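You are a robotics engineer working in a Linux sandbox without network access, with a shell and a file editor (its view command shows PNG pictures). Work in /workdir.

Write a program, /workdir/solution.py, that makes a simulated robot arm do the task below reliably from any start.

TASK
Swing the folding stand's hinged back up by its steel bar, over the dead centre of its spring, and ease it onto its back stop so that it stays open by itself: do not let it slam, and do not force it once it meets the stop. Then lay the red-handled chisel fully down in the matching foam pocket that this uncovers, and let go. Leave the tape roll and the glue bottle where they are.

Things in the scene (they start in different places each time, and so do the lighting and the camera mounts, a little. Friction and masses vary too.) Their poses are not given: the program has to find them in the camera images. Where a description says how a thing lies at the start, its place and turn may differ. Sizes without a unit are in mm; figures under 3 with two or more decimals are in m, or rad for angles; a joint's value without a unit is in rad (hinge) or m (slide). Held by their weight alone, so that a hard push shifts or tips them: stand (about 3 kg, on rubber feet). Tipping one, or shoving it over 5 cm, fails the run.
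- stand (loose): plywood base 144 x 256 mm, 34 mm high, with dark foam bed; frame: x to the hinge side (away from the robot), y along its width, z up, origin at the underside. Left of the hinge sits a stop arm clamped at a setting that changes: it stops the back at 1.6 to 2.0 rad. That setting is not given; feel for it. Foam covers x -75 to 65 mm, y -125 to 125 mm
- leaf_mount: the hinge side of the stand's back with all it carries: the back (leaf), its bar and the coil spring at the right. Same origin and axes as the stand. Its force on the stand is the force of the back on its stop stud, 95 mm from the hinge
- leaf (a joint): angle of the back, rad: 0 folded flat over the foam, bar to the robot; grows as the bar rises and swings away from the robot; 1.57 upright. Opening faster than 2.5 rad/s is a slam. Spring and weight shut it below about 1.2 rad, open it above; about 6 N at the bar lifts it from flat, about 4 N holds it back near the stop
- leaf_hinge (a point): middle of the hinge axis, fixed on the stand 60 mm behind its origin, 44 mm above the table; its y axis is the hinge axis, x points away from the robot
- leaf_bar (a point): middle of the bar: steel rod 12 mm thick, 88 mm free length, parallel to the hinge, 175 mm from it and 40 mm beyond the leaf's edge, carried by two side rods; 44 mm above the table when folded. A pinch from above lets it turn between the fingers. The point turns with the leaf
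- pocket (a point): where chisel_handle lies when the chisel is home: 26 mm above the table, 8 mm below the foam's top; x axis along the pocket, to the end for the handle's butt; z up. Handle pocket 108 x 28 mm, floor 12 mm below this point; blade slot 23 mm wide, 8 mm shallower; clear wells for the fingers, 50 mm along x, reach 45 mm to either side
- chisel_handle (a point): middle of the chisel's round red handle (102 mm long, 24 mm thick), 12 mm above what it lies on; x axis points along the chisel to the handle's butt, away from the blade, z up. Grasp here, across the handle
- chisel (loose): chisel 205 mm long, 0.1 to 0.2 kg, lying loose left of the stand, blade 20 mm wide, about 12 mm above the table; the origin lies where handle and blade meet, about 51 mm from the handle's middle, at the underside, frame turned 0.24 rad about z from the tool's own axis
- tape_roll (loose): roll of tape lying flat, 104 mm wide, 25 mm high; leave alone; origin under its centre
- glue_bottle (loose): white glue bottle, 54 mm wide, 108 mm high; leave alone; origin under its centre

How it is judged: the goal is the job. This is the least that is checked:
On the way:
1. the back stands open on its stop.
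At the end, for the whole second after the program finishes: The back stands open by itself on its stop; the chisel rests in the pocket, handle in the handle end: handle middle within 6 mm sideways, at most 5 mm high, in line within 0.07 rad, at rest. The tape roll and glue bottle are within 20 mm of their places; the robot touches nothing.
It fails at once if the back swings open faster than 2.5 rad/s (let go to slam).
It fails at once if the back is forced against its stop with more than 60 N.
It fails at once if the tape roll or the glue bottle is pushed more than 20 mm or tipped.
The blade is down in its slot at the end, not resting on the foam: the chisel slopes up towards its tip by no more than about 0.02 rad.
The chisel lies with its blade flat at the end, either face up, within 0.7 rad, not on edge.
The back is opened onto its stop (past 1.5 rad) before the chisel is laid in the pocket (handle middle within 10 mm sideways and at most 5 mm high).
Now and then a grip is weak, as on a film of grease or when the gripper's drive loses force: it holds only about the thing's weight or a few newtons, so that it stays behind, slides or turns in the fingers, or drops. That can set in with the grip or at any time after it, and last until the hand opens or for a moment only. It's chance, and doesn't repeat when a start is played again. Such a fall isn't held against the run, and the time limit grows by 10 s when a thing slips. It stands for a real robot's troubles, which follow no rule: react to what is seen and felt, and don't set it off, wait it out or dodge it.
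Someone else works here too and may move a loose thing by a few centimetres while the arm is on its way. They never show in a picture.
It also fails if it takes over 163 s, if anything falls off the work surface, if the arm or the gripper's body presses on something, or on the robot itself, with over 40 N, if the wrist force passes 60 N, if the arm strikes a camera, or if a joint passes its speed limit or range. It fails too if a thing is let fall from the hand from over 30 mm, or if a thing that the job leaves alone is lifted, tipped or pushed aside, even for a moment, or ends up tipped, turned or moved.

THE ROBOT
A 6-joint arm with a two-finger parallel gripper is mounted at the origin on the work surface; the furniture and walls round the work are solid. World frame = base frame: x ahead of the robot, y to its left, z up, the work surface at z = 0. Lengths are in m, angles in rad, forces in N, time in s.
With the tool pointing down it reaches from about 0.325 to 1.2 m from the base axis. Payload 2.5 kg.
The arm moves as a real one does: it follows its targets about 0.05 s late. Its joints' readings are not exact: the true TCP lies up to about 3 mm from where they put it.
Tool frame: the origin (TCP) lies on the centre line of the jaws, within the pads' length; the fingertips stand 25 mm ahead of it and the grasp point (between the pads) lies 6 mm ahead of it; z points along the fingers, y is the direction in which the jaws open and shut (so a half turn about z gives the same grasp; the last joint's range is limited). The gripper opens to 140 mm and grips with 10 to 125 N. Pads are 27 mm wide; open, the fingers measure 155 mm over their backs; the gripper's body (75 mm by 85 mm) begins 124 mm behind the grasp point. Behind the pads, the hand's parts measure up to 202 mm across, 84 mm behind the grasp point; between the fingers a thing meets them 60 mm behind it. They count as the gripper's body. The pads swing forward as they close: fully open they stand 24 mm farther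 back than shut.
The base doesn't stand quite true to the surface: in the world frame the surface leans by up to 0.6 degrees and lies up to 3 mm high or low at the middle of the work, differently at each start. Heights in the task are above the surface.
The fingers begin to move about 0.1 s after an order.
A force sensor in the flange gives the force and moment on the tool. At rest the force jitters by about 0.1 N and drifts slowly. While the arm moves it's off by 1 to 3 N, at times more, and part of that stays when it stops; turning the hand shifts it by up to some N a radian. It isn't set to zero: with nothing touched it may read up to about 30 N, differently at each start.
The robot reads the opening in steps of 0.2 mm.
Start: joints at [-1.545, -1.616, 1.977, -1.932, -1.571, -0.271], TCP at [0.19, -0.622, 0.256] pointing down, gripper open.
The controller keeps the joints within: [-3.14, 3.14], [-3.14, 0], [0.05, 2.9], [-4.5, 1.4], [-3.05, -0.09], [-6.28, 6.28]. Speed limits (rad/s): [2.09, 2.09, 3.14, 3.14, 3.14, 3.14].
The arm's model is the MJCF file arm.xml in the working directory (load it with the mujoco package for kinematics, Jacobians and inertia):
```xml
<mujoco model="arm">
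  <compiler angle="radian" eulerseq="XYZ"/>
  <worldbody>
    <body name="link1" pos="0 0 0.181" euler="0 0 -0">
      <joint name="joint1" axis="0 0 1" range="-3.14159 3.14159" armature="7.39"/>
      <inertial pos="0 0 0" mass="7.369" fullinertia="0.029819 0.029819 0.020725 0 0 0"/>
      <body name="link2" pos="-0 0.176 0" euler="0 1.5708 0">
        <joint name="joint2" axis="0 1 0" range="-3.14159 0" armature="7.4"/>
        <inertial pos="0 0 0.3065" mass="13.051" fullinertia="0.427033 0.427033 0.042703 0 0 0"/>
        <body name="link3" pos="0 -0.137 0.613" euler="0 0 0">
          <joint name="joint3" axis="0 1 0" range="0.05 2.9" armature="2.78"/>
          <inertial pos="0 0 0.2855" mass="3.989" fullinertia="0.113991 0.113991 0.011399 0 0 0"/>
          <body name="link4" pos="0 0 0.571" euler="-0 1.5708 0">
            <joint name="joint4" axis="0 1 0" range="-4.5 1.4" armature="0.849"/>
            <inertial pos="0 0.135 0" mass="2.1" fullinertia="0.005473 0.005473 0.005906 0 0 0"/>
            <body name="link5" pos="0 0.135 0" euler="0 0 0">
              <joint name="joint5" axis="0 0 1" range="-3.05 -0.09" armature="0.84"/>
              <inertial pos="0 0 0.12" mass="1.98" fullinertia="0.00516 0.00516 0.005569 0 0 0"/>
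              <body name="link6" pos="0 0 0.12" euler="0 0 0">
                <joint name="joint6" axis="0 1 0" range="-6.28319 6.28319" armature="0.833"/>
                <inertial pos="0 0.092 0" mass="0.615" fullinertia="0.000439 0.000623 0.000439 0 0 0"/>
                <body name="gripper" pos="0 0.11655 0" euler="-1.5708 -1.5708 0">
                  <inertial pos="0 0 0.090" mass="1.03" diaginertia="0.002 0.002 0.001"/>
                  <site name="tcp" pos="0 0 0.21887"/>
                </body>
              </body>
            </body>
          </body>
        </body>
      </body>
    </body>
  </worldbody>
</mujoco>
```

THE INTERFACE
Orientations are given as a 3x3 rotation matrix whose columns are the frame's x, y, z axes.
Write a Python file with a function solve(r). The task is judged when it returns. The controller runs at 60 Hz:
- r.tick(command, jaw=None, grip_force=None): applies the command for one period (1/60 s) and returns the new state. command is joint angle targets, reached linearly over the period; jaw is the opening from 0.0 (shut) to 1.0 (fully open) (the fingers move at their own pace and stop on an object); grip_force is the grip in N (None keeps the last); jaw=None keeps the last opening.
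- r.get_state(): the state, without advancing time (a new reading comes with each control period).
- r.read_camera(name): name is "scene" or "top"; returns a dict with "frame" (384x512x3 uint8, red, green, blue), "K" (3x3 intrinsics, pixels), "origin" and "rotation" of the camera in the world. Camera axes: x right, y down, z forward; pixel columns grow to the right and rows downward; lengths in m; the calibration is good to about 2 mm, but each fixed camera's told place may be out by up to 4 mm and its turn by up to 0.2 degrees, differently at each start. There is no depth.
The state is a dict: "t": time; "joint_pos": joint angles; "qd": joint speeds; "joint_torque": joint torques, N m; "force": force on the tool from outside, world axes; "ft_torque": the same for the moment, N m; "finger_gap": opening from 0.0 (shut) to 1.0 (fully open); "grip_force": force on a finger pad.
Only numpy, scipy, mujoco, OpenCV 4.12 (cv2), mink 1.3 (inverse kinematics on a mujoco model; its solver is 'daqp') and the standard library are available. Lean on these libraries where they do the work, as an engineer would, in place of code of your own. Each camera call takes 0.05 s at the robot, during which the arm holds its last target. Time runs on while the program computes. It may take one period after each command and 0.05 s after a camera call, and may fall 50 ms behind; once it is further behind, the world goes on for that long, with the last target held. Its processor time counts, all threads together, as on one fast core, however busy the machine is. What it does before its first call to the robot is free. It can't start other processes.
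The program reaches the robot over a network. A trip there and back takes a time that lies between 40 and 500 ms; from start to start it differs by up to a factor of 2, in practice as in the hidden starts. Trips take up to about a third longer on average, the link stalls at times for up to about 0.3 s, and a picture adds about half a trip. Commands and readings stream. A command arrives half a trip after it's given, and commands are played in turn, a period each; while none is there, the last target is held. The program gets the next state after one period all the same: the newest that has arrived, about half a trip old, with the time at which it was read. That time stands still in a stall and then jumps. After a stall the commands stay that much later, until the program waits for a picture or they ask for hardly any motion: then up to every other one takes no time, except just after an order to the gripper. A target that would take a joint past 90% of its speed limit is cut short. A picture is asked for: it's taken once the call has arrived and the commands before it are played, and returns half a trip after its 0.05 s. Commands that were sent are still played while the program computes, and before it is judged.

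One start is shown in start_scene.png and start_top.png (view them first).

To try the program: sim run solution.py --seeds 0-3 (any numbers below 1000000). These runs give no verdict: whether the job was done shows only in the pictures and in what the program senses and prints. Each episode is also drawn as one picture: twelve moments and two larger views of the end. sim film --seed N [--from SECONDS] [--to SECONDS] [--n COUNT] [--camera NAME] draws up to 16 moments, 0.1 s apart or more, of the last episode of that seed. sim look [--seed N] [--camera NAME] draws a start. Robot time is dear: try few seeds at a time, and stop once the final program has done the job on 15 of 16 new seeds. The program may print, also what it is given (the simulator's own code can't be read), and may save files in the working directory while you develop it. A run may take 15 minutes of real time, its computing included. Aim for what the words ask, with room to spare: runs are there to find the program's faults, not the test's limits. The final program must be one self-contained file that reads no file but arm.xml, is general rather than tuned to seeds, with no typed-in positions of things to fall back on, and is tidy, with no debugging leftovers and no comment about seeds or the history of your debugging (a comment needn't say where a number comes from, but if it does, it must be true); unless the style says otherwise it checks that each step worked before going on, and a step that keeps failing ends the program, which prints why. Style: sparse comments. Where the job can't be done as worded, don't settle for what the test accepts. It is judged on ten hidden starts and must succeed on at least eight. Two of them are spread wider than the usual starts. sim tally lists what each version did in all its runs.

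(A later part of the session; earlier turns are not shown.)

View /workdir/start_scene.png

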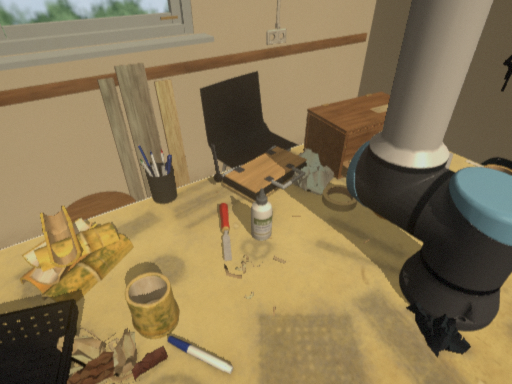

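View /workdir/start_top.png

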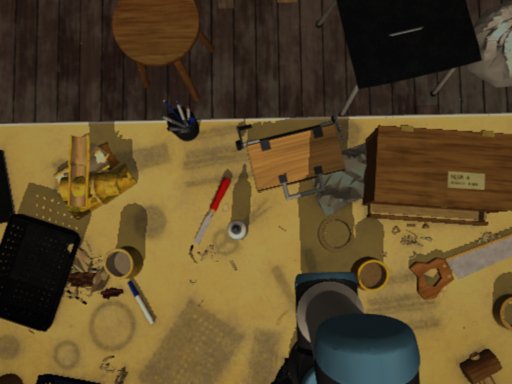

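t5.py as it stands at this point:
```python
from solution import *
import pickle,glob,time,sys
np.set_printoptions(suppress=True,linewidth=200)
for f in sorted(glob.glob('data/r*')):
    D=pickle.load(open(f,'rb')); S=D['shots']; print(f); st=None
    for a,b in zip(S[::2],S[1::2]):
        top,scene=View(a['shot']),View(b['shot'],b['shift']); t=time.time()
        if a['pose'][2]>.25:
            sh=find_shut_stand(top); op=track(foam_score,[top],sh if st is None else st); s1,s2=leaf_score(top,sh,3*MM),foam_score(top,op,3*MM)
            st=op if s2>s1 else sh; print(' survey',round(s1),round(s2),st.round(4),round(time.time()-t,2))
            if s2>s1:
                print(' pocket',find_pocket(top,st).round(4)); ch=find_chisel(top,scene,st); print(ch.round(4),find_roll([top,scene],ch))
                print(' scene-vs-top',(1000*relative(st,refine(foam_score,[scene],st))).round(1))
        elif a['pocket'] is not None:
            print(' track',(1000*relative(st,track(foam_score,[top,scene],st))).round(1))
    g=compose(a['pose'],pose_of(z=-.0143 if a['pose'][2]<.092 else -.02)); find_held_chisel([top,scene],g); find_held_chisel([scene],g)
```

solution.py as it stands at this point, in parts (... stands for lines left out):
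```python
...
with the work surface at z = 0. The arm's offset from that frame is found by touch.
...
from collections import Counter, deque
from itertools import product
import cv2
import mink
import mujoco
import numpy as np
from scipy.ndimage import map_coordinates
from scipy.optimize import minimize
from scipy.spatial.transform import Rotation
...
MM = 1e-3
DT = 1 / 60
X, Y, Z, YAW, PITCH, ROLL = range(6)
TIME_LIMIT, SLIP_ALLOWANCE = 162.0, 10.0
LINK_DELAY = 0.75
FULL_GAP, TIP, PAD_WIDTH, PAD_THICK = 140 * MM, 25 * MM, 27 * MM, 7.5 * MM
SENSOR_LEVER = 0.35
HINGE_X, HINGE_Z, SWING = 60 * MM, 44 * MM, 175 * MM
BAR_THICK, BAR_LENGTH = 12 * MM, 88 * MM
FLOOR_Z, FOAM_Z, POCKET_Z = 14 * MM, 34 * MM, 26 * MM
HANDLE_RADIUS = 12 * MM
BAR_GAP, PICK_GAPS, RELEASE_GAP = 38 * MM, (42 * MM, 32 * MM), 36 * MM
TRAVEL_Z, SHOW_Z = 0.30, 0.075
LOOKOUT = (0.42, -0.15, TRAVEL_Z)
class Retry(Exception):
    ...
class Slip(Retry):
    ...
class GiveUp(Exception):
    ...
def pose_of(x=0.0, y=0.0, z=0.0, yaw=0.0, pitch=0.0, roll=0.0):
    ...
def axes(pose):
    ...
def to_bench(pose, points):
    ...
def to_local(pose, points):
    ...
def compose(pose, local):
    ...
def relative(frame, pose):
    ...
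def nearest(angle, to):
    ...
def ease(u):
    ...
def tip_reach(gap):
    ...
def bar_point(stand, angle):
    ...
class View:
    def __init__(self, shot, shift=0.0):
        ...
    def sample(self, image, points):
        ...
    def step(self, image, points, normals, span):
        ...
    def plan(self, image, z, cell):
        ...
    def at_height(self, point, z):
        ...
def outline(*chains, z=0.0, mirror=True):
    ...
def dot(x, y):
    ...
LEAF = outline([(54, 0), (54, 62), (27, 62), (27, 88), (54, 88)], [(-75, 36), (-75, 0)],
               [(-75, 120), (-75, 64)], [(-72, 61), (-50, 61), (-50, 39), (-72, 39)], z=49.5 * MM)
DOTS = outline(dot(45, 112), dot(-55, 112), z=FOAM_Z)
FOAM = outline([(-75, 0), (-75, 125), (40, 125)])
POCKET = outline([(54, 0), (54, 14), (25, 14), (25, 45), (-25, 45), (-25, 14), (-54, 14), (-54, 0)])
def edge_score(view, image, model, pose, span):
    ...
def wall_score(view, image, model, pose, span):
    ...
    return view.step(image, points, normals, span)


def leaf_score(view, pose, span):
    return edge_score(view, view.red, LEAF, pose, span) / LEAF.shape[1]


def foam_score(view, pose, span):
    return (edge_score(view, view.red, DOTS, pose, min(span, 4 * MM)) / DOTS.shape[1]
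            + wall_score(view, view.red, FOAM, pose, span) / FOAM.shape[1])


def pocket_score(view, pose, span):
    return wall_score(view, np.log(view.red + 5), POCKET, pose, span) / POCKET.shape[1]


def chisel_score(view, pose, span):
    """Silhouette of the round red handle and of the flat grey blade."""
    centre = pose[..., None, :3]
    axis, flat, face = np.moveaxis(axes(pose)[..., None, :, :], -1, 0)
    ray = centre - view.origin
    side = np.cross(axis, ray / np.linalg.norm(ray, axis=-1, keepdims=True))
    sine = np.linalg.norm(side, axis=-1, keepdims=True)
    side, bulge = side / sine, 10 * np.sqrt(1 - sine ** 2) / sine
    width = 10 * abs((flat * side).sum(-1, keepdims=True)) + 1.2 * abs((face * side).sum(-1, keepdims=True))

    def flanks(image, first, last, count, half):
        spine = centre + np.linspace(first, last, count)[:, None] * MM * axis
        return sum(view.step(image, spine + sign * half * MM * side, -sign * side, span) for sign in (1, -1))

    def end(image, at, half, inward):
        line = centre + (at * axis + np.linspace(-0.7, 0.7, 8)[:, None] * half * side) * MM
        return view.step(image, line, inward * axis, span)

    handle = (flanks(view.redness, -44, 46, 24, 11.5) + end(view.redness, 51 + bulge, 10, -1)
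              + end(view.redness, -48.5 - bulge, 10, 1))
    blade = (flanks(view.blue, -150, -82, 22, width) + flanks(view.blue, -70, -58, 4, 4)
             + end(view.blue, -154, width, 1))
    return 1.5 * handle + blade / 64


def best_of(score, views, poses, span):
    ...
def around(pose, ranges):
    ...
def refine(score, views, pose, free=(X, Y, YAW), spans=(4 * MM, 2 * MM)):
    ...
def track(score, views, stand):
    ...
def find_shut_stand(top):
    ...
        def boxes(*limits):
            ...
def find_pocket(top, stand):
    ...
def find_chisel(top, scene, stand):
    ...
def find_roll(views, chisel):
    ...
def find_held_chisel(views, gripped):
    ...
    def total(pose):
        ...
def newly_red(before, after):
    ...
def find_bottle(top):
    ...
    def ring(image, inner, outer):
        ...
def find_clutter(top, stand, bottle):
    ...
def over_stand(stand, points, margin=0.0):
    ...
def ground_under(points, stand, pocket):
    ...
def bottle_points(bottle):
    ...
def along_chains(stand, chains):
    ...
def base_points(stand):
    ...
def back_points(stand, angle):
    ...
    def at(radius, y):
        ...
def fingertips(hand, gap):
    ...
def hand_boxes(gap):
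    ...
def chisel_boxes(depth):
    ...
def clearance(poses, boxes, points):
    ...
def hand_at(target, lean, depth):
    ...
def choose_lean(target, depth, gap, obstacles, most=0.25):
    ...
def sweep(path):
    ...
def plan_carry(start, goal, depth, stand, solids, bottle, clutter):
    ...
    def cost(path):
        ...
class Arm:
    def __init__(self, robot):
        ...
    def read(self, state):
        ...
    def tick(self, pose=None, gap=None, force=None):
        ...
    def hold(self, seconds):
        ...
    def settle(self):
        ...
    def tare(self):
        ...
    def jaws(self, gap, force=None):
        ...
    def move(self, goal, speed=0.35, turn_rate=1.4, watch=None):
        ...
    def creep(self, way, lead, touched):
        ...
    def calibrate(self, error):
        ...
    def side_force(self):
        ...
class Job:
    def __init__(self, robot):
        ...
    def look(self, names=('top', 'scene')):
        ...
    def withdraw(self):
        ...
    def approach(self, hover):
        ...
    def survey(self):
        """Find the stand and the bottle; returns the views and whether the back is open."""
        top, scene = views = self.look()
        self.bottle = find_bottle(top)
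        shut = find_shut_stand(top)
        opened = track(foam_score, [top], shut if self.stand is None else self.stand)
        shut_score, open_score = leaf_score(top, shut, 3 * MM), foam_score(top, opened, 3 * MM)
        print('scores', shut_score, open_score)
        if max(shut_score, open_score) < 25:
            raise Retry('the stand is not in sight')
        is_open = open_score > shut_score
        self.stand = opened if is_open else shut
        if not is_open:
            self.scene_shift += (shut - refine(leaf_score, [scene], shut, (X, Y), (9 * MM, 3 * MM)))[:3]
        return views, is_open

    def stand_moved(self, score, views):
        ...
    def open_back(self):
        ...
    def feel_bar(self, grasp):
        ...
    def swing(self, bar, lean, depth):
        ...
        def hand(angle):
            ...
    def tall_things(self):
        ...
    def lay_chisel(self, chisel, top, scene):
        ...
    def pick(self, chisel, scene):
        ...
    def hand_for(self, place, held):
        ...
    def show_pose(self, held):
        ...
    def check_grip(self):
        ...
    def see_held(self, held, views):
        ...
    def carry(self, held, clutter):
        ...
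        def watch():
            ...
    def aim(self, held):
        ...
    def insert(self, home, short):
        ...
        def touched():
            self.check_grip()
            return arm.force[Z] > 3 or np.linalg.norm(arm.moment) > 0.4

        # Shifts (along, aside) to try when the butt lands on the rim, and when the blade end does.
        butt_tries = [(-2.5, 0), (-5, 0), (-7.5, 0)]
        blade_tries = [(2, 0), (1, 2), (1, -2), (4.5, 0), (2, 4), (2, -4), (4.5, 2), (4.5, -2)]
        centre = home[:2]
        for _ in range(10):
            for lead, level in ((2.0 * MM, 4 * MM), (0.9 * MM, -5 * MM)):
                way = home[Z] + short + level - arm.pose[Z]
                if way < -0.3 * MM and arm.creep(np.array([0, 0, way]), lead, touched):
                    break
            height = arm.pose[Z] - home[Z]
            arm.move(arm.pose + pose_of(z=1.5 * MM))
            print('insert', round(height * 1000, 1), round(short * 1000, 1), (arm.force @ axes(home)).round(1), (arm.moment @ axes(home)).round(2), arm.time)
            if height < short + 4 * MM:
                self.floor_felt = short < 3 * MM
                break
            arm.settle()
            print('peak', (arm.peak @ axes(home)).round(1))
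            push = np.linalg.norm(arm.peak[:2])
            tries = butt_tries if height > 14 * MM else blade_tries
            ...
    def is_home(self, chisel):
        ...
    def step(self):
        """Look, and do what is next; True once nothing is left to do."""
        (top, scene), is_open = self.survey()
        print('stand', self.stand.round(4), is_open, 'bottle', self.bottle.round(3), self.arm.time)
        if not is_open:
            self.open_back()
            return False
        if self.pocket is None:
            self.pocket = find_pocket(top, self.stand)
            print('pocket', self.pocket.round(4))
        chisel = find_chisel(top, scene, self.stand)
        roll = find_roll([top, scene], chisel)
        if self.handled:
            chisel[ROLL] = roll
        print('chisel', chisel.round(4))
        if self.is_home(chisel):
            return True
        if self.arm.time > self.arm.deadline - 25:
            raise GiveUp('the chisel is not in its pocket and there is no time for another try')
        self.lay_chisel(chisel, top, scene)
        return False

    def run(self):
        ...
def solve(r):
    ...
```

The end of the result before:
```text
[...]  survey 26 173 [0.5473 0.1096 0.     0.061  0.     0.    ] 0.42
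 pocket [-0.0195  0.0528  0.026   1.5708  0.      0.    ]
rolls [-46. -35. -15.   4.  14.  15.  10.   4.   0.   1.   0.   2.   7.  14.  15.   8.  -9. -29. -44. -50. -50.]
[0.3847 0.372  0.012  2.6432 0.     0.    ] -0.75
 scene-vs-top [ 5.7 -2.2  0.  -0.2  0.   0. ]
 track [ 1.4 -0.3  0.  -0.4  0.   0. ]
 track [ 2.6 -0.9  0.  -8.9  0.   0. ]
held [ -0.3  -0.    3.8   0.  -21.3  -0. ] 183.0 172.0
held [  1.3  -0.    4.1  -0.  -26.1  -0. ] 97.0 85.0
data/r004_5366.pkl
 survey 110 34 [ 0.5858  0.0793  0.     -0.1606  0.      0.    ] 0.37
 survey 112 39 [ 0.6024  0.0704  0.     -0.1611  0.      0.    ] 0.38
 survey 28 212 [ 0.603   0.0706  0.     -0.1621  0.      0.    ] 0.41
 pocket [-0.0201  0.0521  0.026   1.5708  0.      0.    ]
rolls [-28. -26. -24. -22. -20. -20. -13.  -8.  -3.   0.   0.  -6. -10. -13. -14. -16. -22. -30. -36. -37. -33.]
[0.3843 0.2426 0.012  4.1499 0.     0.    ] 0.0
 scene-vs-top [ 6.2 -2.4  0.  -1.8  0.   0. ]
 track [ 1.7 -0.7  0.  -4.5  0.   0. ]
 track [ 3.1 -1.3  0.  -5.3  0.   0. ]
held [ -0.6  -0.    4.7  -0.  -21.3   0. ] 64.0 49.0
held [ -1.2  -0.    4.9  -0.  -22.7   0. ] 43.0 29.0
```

```bash
cd /workdir; cat > t6.py <<'E'
from solution import *
import pickle,glob
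np.set_printoptions(suppress=True,linewidth=220)
c0=pickle.load(open('data/g0.pkl','rb'))['top']; out=[]
def prof(v,ch,img):
    ax=axes(ch)[:,0]; ray=ch[:3]-v.origin; side=np.cross(ax,ray); side/=np.linalg.norm(side)
    w=np.arange(-20,20.1,.5); P=ch[:3]+np.linspace(-145,-90,20)[:,None,None]*MM*ax+w[:,None]*MM*side
    p=v.sample(img,P).mean(0); g=np.gradient(p); return p[::4].round(),(w[g.argmin()]-w[g.argmax()])/2,round(10*abs(axes(ch)[:,1]@side),1)
for i in [1,3,5,7]+list(range(9,25)):
    c=dict(c0); c['frame']=cv2.imread(f'pics/look_{i}.png')[...,::-1].copy(); top=View(c)
    st=find_shut_stand(top); ch=find_chisel(top,top,st); print(i,*prof(top,ch,top.blue),prof(top,ch,-top.warmth)[1])
    P=to_bench(ch,np.stack(np.meshgrid(np.arange(-170,70,.5)*MM,np.arange(-25,25,.5)*MM,[0]),-1).reshape(-1,3))
    out.append(np.stack([top.sample(c['frame'][...,k].astype('f'),P).reshape(100,-1) for k in (2,1,0)],-1))
cv2.imwrite('a.png',np.vstack([np.hstack(out[k:k+3]) for k in range(0,18,3)]))
E
python t6.py
```

View /workdir/a.png

```text
1 [ 79.  79.  79.  79.  82.  92. 112. 135. 144. 145. 146. 147. 147. 142. 126.  99.  83.  81.  81.  81.  82.] 8.25 10.0 9.25
3 [ 71.  71.  71.  70.  70.  77.  91. 104. 110. 111. 111. 112. 111. 106.  92.  77.  70.  68.  68.  68.  68.] 8.5 9.9 9.25
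5 [ 87.  88.  88.  87.  88.  94. 112. 133. 143. 146. 147. 147. 148. 144. 126.  92.  71.  74.  82.  85.  85.] 8.5 10.0 9.5
7 [ 75.  75.  75.  75.  78.  89. 114. 140. 153. 157. 157. 158. 159. 153. 131.  96.  74.  76.  80.  81.  81.] 8.75 9.9 9.75
9 [ 82.  82.  82.  81.  83.  97. 122. 142. 150. 151. 152. 152. 151. 143. 122.  98.  86.  84.  84.  84.  84.] 8.5 10.0 9.25
10 [ 78.  77.  77.  76.  78.  88. 104. 118. 124. 124. 123. 120. 117. 110.  91.  66.  48.  45.  49.  57.  65.] 9.0 9.9 10.0
11 [ 82.  81.  81.  80.  81.  89. 112. 137. 151. 155. 156. 157. 157. 151. 128.  94.  74.  74.  77.  78.  79.] 8.25 9.7 9.5
12 [ 71.  69.  68.  67.  68.  77.  93. 105. 109. 107. 104. 101.  98.  92.  78.  60.  52.  56.  63.  67.  69.] 8.5 9.8 9.75
13 [ 91.  91.  90.  88.  89. 103. 128. 145. 149. 149. 150. 150. 149. 140. 122. 102.  94.  93.  94.  94.  94.] 8.5 10.0 9.5
14 [ 94.  94.  94.  93.  92. 105. 128. 142. 147. 148. 149. 149. 149. 141. 120. 103.  94.  92.  92.  93.  94.] 8.25 10.0 8.75
15 [ 94.  94.  94.  92.  91. 103. 128. 148. 156. 157. 157. 158. 156. 145. 124. 103.  95.  95.  96.  96.  96.] 8.25 10.0 9.0
16 [ 56.  56.  56.  56.  57.  67.  87. 104. 113. 115. 115. 116. 116. 111.  94.  67.  49.  50.  56.  58.  58.] 8.75 9.8 10.0
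17 [ 68.  68.  67.  67.  68.  73.  90. 108. 120. 123. 123. 124. 124. 120. 102.  75.  56.  61.  68.  70.  70.] 8.25 9.8 9.75
18 [ 68.  68.  69.  69.  70.  78.  95. 118. 131. 133. 134. 134. 134. 130. 117.  92.  76.  76.  77.  78.  78.] 8.25 9.9 9.0
19 [ 84.  84.  84.  84.  85.  94. 113. 131. 137. 138. 138. 139. 138. 132. 117.  95.  85.  84.  84.  85.  85.] 8.25 10.0 9.25
20 [ 85.  85.  85.  85.  86.  94. 111. 130. 141. 143. 144. 145. 145. 141. 124.  94.  74.  76.  83.  86.  88.] 8.75 10.0 9.5
21 [103. 103. 101.  93.  87. 108. 148. 174. 182. 182. 182. 183. 180. 166. 138. 112. 102. 101.  98.  96.  95.] 8.5 9.9 9.25
22 [43. 42. 41. 41. 42. 48. 63. 76. 84. 87. 87. 87. 88. 83. 69. 50. 41. 39. 40. 43. 46.] 8.25 9.7 9.5
23 [ 80.  79.  79.  79.  80.  89. 110. 130. 139. 140. 140. 140. 140. 134. 116.  91.  79.  79.  82.  82.  82.] 8.25 10.0 9.25
24 [ 83.  75.  59.  45.  46.  70. 101. 122. 128. 129. 129. 129. 129. 122. 105.  85.  75.  74.  76.  78.  79.] 9.0 9.7 9.75
[ WARN:0@6.654] global loadsave.cpp:1063 imwrite_ Unsupported depth image for selected encoder is fallbacked to CV_8U.
```

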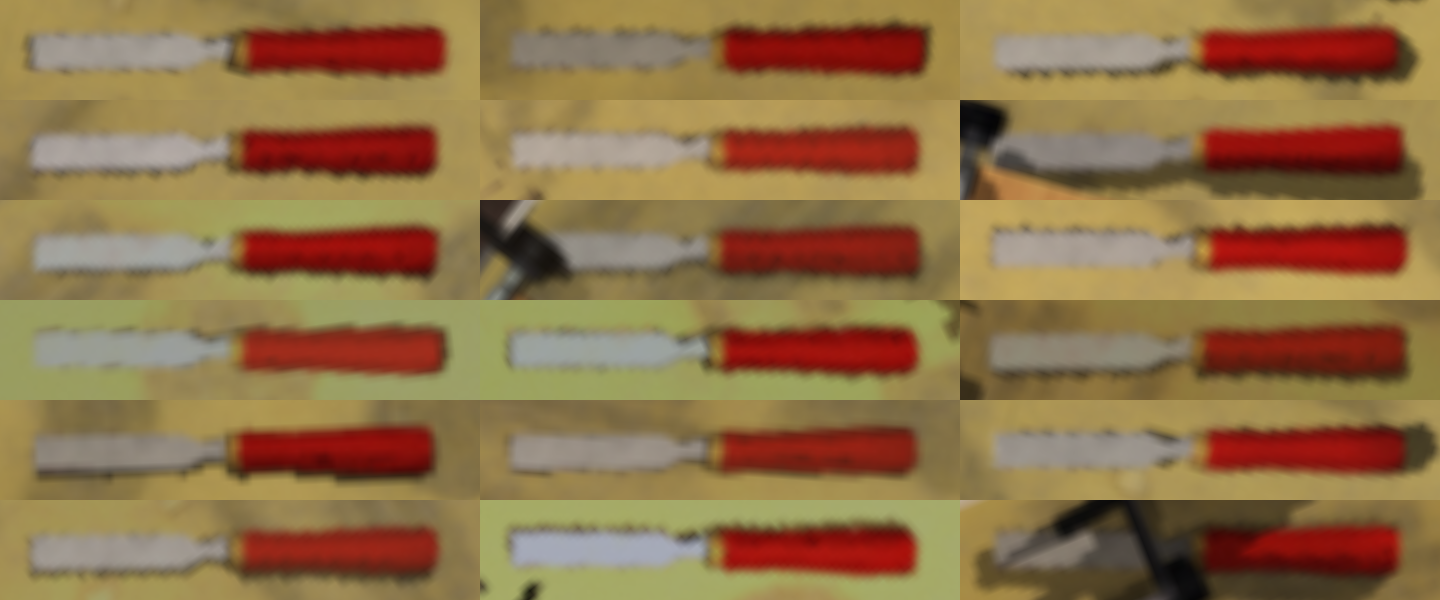

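```bash
cd /workdir; python - <<'E'
s=open('solution.py').read()
def rep(a,b):
    global s
    assert s.count(a)==1,(a,s.count(a)); s=s.replace(a,b)
rep("width = 10 * abs((flat * side).sum(-1, keepdims=True)) + 1.2 *","width = 8.5 * abs((flat * side).sum(-1, keepdims=True)) + 0.5 *")
rep("-44, 46, 24, 11.5)","-44, 46, 24, 11)")
rep('''def foam_score(view, pose, span):
    return (edge_score(view, view.red, DOTS, pose, min(span, 4 * MM)) / DOTS.shape[1]
            + wall_score(view, view.red, FOAM, pose, span) / FOAM.shape[1])
''','''def foam_score(view, pose, span):
    """The four dots on the foam; its outline, which shadows blur, only guides the coarse steps."""
    rim = wall_score(view, view.red, FOAM, pose, span) / FOAM.shape[1]
    return edge_score(view, view.red, DOTS, pose, min(span, 4 * MM)) / DOTS.shape[1] + rim * (1 if span > 2.5 * MM else 0.15)
''')
rep('''        if not is_open:
            self.scene_shift += (shut - refine(leaf_score, [scene], shut, (X, Y), (9 * MM, 3 * MM)))[:3]
''','''        score, nearby = foam_score if is_open else leaf_score, np.arange(-16, 17, 2) * MM
        guess = best_of(score, [scene], around(self.stand, {X: nearby, Y: nearby}), 4 * MM)
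        shift = (self.stand - refine(score, [scene], guess, (X, Y)))[:3]
        scene.origin, self.scene_shift = scene.origin + shift, self.scene_shift + shift
''')
open('solution.py','w').write(s)
E
cat > t5.py <<'E'
from solution import *
import pickle,glob,time,sys
np.set_printoptions(suppress=True,linewidth=200)
class FA:
    time=0
for f in sorted(glob.glob('data/r*')):
    if len(sys.argv)>1 and int(f[6:9]) not in map(int,sys.argv[1:]): continue
    D=pickle.load(open(f,'rb')); S=D['shots']; print(f)
    J=Job.__new__(Job); J.scene_shift=np.zeros(3); J.stand=None; i=0
    while i<len(S):
        a=S[i]; n=2 if a['name']=='top' else 1
        V=[View(x['shot'],J.scene_shift*(x['name']=='scene')) for x in S[i:i+n]]; i+=n; J.look=lambda:V
        tag=D['log'][a['i']-1]; gap=tag[1][16]
        if a['pose'][2]>.25:
            _,op=J.survey(); st=J.stand; print(' survey',st.round(4),(J.scene_shift*1000).round(1))
            if op:
                pk=find_pocket(V[0],st); ch=find_chisel(*V,st); print('  pocket',pk.round(4),ch.round(4),find_roll(V,ch), (1000*relative(compose(st,pk),ch)).round(1))
        else:
            if n==2: print(' track',(1000*relative(st,track(foam_score if op else leaf_score,V,st))).round(1))
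            if gap<28: find_held_chisel(V,compose(a['pose'],pose_of(z=-.0143 if a['pose'][2]<.092 else -.02)))
E
python t5.py
```

```text
data/r003_9553.pkl
scores 103.894646 44.296745
 survey [0.5591 0.0881 0.     0.063  0.     0.    ] [ 2.5 -5.1  0. ]
 track [-11.7  21.7   0.   -3.7   0.    0. ]
scores 107.85195 46.787376
 survey [0.5465 0.1089 0.     0.0632 0.     0.    ] [ 3.  -5.5  0. ]
 track [-0.4  0.2  0.  -4.3  0.   0. ]
scores 26.280682 173.83861
 survey [0.5476 0.1094 0.     0.0591 0.     0.    ] [-1.6 -4.5  0. ]
rolls [-67. -62. -52. -36. -20.  -9.  -2.  -0.   0.  -0.   0.  -0.  -2.  -7. -17. -31. -48. -61. -66. -68. -68.]
  pocket [-0.0198  0.0529  0.026   1.5708  0.      0.    ] [0.3845 0.3719 0.012  2.6404 0.     0.    ] 0.0 [ 218.7  127.4  -14.  1010.5    0.     0. ]
 track [-0.   0.3  0.   0.1  0.   0. ]
 track [ 0.1 -0.1  0.  -0.3  0.   0. ]
held [ -0.7  -0.    0.2  -0.  -26.8  -0. ] 195.0 181.0
data/r004_5366.pkl
scores 109.747444 34.370304
 survey [ 0.5858  0.0793  0.     -0.1606  0.      0.    ] [14.2 -8.6  0. ]
 track [17.8 -6.5  0.  -0.4  0.   0. ]
scores 112.0575 37.470787
 survey [ 0.6024  0.0704  0.     -0.1611  0.      0.    ] [14.6 -8.7  0. ]
 track [-0.2 -0.2  0.  -1.5  0.   0. ]
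scores 28.394573 211.62987
 survey [ 0.6029  0.0707  0.     -0.1621  0.      0.    ] [ 9.9 -6.6  0. ]
rolls [-36. -40. -45. -47. -45. -40. -31. -21. -13.  -5.   0.  -0.  -4.  -9. -16. -23. -31. -37. -39. -38. -36.]
  pocket [-0.02    0.052   0.026   1.5708  0.      0.    ] [0.3844 0.2424 0.012  4.146  0.     0.    ] 0.0 [  82.1  223.4  -14.  2737.3    0.     0. ]
 track [ 0.2 -0.   0.  -1.3  0.   0. ]
 track [0.  0.2 0.  3.  0.  0. ]
held [  0.8   0.    1.4   0.  -31.1  -0. ] 67.0 63.0
```

```bash
cd /workdir; python - <<'E'
s=open('solution.py').read()
def rep(a,b):
    global s
    assert s.count(a)==1,(a,s.count(a)); s=s.replace(a,b)
rep("    ray = centre - view.origin\n","    axis = axis + [0, 0, 0.025]  # at pitch 0 it lies as it rests on its tapered handle\n    ray = centre - view.origin\n")
rep("tries = butt_tries if height > 14 * MM else blade_tries","tries = butt_tries if height > 16 * MM and butt_tries else blade_tries")
open('solution.py','w').write(s)
E
cat solution.py rec.py > dev.py; for s in 23 11 15; do sim run dev.py --seeds $s; done
```

```text
seed 23: stopped at 58.08 s: the arm or the gripper's body pressed on something with over 40 N (gripper body on pen_pot_c8) (58.08 s, 2.22 s of it while the program computed)
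  peaks (forces smoothed over 0.04 s; joint_speed as a share of its limit): {'wrist_N': 49.75, 'joint_speed': 0.63}; upsets: ['stand was moved 27 mm at 5.7 s']
  printed:
    /workdir/dev.py:190: RuntimeWarning: invalid value encountered in sqrt
      side, bulge = side / sine, 10 * np.sqrt(1 - sine ** 2) / sine
    scores 76.32354 28.05573
    stand [ 0.5183  0.1142  0.     -0.1512  0.      0.    ] False bottle [0.363 0.24  0.   ] 1.825
    stand change [-1.  27.3  0.  -1.4  0.   0. ]
    8 s: the stand was moved
    scores 88.37004 33.09596
    stand [ 0.5216  0.1411  0.     -0.1523  0.      0.    ] False bottle [0.363 0.24  0.   ] 13.2417
    stand change [-0.   0.2  0.   0.3  0.   0. ]
    offset [-0.5  3.   0. ] 34.4833
    the back met its stop at 1.85 rad
    scores 24.124973 170.06146
    stand [ 0.522   0.1414  0.     -0.1503  0.      0.    ] True bottle [0.363 0.24  0.   ] 49.575
    pocket [-0.02    0.0527  0.026   1.5708  0.      0.    ]
    rolls [nan nan nan nan nan nan nan nan nan nan nan nan nan nan nan nan nan nan
     nan nan nan]
    chisel [0.5815 0.3512 0.012  1.9623 0.     0.    ]
    home error [163.7 -47.4 -14.  541.7   0.    0. ]
    pick lean 0.0 0.042 0.048271284
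    stand change [-0.3 -0.1  0.   3.2  0.   0. ]
    data/r005_1164.pkl
seed 23 drawn, picture: /workdir/pics/film_6_23.png
1 run
seed 11: ran (173.91 s, 7.8 s of it while the program computed)
  peaks (forces smoothed over 0.04 s; joint_speed as a share of its limit): {'wrist_N': 17.51, 'joint_speed': 0.77}
  printed:
    /workdir/dev.py:190: RuntimeWarning: invalid value encountered in sqrt
      side, bulge = side / sine, 10 * np.sqrt(1 - sine ** 2) / sine
    scores 110.57429 53.380363
    stand [0.4966 0.2141 0.     0.0183 0.     0.    ] False bottle [0.315 0.183 0.   ] 1.9083
    stand change [-0.   0.1  0.  -0.9  0.   0. ]
    offset [5.9 2.5 0. ] 22.5167
    the back met its stop at 1.73 rad
    scores 27.08482 157.33936
    stand [0.496  0.2144 0.     0.0152 0.     0.    ] True bottle [0.315 0.183 0.   ] 36.5167
    pocket [-0.0204  0.0526  0.026   1.5708  0.      0.    ]
    rolls [nan nan nan nan nan nan nan nan nan nan nan nan nan nan nan nan nan nan
     nan nan nan]
    chisel [0.3679 0.3989 0.012  2.8485 0.     0.    ]
    home error [ 133.9  104.9  -14.  1262.6    0.     0. ]
    pick lean 0.0 0.042 0.14315715
    stand change [-0.   0.2  0.   1.4  0.   0. ]
    offset [5.9 2.5 0. ] False 51.0417
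    path [[ 0.369  0.439  0.03  -3.435  0.     0.   ]
     [ 0.374  0.363  0.088 -4.697  0.     0.   ]] 52.1917
    held [  -6.1   -0.    23.    -0.  -154.     0. ] 107.0 86.0
    56 s: the chisel drooped in the fingers
    scores 11.52028 161.8938
    stand [0.496  0.2144 0.     0.015  0.     0.    ] True bottle [ 0.462 -0.189  0.   ] 61.6917
    rolls [nan nan nan nan nan nan nan nan nan nan nan nan nan nan nan nan nan nan
     nan nan nan]
    chisel [0.3667 0.4402 0.012  2.7953 0.     0.    ]
    home error [ 175.1  105.4  -14.  1209.5    0.     0. ]
    pick lean 0.0 0.042 0.17015001
    stand change [0.1 0.1 0.  2.3 0.  0. ]
    offset [5.9 2.5 0. ] False 76.4
    path [[ 0.367  0.44   0.03  -3.488  0.     0.   ]
     [ 0.374  0.363  0.088 -4.697  0.     0.   ]] 77.4667
    held [  89.4    0.   119.4    0.  -210.    -0. ] 109.0 56.0
    81 s: the chisel drooped in the fingers
    scores 12.240259 162.09863
    stand [0.496  0.2144 0.     0.0153 0.     0.    ] True bottle [0.315 0.183 0.   ] 86.3833
    rolls [nan nan nan nan nan nan nan nan nan nan nan nan nan nan nan nan nan nan
     nan nan nan]
    chisel [0.3655 0.4388 0.012  2.85   0.     0.    ]
    home error [ 173.8  106.6  -14.  1263.9    0.     0. ]
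    pick lean 0.0 0.042 0.17031166
    stand change [0.  0.2 0.  2.3 0.  0. ]
    offset [5.9 2.5 0. ] False 100.1167
    path [[ 0.365  0.439  0.03  -3.433  0.     0.   ]
     [ 0.374  0.363  0.088 -4.697  0.     0.   ]] 101.1917
    held [-80.6   0.  -42.8   0.   30.8  -0. ] 106.0 63.0
    held [-30.4   0.    0.6  -0.   23.3  -0. ] 105.0 41.0
    held [-40.  -0.  -6.   0. -80.   0.] nan 101.0
    stand change [-0.5  0.2  0.   3.8  0.   0. ]
    insert 18.1 18.0 [-1.7 -0.1  3.5] [ 0.13  0.55 -0.  ] 116.6083
    scores 31.917133 160.96173
    stand [0.4959 0.2144 0.     0.0154 0.     0.    ] True bottle [0.315 0.183 0.   ] 122.4917
    rolls [nan nan nan nan nan nan nan nan nan nan nan nan nan nan nan nan nan nan
     nan nan nan]
    chisel [ 0.4798  0.2393  0.012   1.6229 -0.08    0.    ]
    home error [-27.4  -4.7 -14.   36.7 -80.   -0. ]
    pick lean 0.0 0.042 0.028992895
    stand change [ 0.1 -0.1  0.   2.3  0.   0. ]
    offset [5.9 2.5 0. ] True 139.525
    142 s: the handle is not in the fingers
    scores 31.848145 161.147
    stand [0.496  0.2144 0.     0.0152 0.     0.    ] True bottle [0.315 0.183 0.   ] 146.7583
    rolls [nan nan nan nan nan nan nan nan nan nan nan nan nan nan nan nan nan nan
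     nan nan nan]
    chisel [ 0.479   0.2651  0.012   1.5826 -0.12    0.    ]
    home error [  -1.6   -4.2  -14.    -3.4 -120.    -0. ]
    pick lean 0.0 0.042 0.0309609
    stand change [0.1 0.  0.  3.1 0.  0. ]
    offset [5.9 2.5 0. ] True 164.4667
    path [[ 0.479  0.263  0.045 -4.701 -0.12  -0.   ]
     [ 0.479  0.263  0.103 -4.697  0.     0.   ]] 165.65
    held [ -0.9   0.   11.5  -0.  148.8   0. ] 83.0 3.0
    169 s: the chisel snagged on the way
    stopped: out of time
    data/r006_5584.pkl
seed 11 drawn, picture: /workdir/pics/film_7_11.png
1 run
seed 15: ran (128.42 s, 3.73 s of it while the program computed)
  peaks (forces smoothed over 0.04 s; joint_speed as a share of its limit): {'wrist_N': 12.05, 'joint_speed': 0.54}
  printed:
    /workdir/dev.py:190: RuntimeWarning: invalid value encountered in sqrt
      side, bulge = side / sine, 10 * np.sqrt(1 - sine ** 2) / sine
    scores 73.218376 35.21148
    stand [ 0.534   0.0538  0.     -0.1806  0.      0.    ] False bottle [0.354 0.186 0.   ] 1.675
    stand change [-0.5 -0.2  0.  -3.5  0.   0. ]
    offset [ 2.  -2.3  0. ] 21.5917
    the back met its stop at 1.83 rad
    scores 20.349665 83.34362
    stand [ 0.5339  0.0541  0.     -0.1844  0.      0.    ] True bottle [0.354 0.186 0.   ] 35.9
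    pocket [-0.0201  0.0534  0.026   1.5708  0.      0.    ]
    rolls [-29. -28. -26. -22. -15.  -9.  -4.  -1.   0.   0.   0.  -0.  -1.  -2.
      -3.  -6. -12. -18. -24. -28. -29.]
    chisel [0.4006 0.4242 0.012  4.8516 0.     0.    ]
    home error [  286.    178.7   -14.  -2818.      0.      0. ]
    pick lean 0.0 0.042 0.1792122
    stand change [-0.2  0.   0.  -1.8  0.   0. ]
    offset [ 2.  -2.3  0. ] False 49.175
    path [[ 0.401  0.424  0.03  -1.432  0.     0.   ]
     [ 0.531  0.309  0.088  1.386  0.     0.   ]] 50.25
    held [ -40.   -0.   -6.    0. -560.   -0.] nan 29.0
    54 s: the chisel drooped in the fingers
    scores 20.444147 83.05765
    stand [ 0.5338  0.0541  0.     -0.185   0.      0.    ] True bottle [0.354 0.186 0.   ] 59.125
    rolls [-29. -28. -26. -21. -14.  -7.  -2.   1.   2.   1.   0.  -0.  -1.  -1.
      -3.  -6. -12. -19. -25. -29. -30.]
    chisel [0.4008 0.4216 0.012  4.8009 0.     0.    ]
    home error [  283.4   178.2   -14.  -2868.      0.      0. ]
    pick lean 0.0 0.042 0.1797983
    stand change [-0.1  0.   0.  -1.3  0.   0. ]
    offset [ 2.  -2.3  0. ] False 72.65
    path [[ 0.401  0.422  0.03  -1.482  0.     0.   ]
     [ 0.531  0.309  0.088  1.386  0.     0.   ]] 73.725
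    held [ -40.    0.   -6.    0. -520.   -0.] nan 15.0
    77 s: the chisel drooped in the fingers
    scores 20.541948 83.175545
    stand [ 0.5338  0.0541  0.     -0.1852  0.      0.    ] True bottle [0.354 0.186 0.   ] 82.6
    rolls [-28. -27. -25. -19. -12.  -5.  -0.   1.   2.   1.   0.  -1.  -1.  -2.
      -3.  -6. -11. -18. -24. -28. -28.]
    chisel [0.4013 0.4213 0.012  4.8452 0.     0.    ]
    home error [  283.1   177.7   -14.  -2823.6     0.      0. ]
    pick lean 0.0 0.042 0.17691898
    stand change [-0.   0.   0.  -0.6  0.   0. ]
    offset [ 2.  -2.3  0. ] False 95.6667
    path [[ 0.401  0.421  0.03  -1.438  0.     0.   ]
     [ 0.531  0.309  0.088  1.386  0.     0.   ]] 96.7417
    held [ -40.   -0.   -6.   -0. -560.    0.] nan 19.0
    100 s: the chisel drooped in the fingers
    scores 20.522818 83.04541
    stand [ 0.5338  0.0541  0.     -0.1844  0.      0.    ] True bottle [0.354 0.186 0.   ] 105.325
    rolls [-29. -28. -26. -22. -16.  -9.  -3.  -0.   1.   1.   0.  -1.  -1.  -2.
      -3.  -6. -12. -19. -24. -28. -29.]
    chisel [ 0.4019  0.4215  0.012  -1.4033  0.      0.    ]
    home error [  283.6   177.    -14.  -2789.6     0.      0. ]
    pick lean 0.0 0.042 0.17511278
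    stand change [-0.2  0.   0.  -1.8  0.   0. ]
    offset [ 2.  -2.3  0. ] False 118.3833
    path [[ 0.402  0.422  0.03  -1.403  0.     0.   ]
     [ 0.531  0.309  0.088  1.386  0.     0.   ]] 119.4583
    held [ -40.   -0.   -6.   -0. -600.    0.] nan 19.0
    123 s: the chisel drooped in the fingers
    stopped: the chisel drooped in the fingers, 4 times
    data/r007_8839.pkl
seed 15 drawn, picture: /workdir/pics/film_8_15.png
1 run
```

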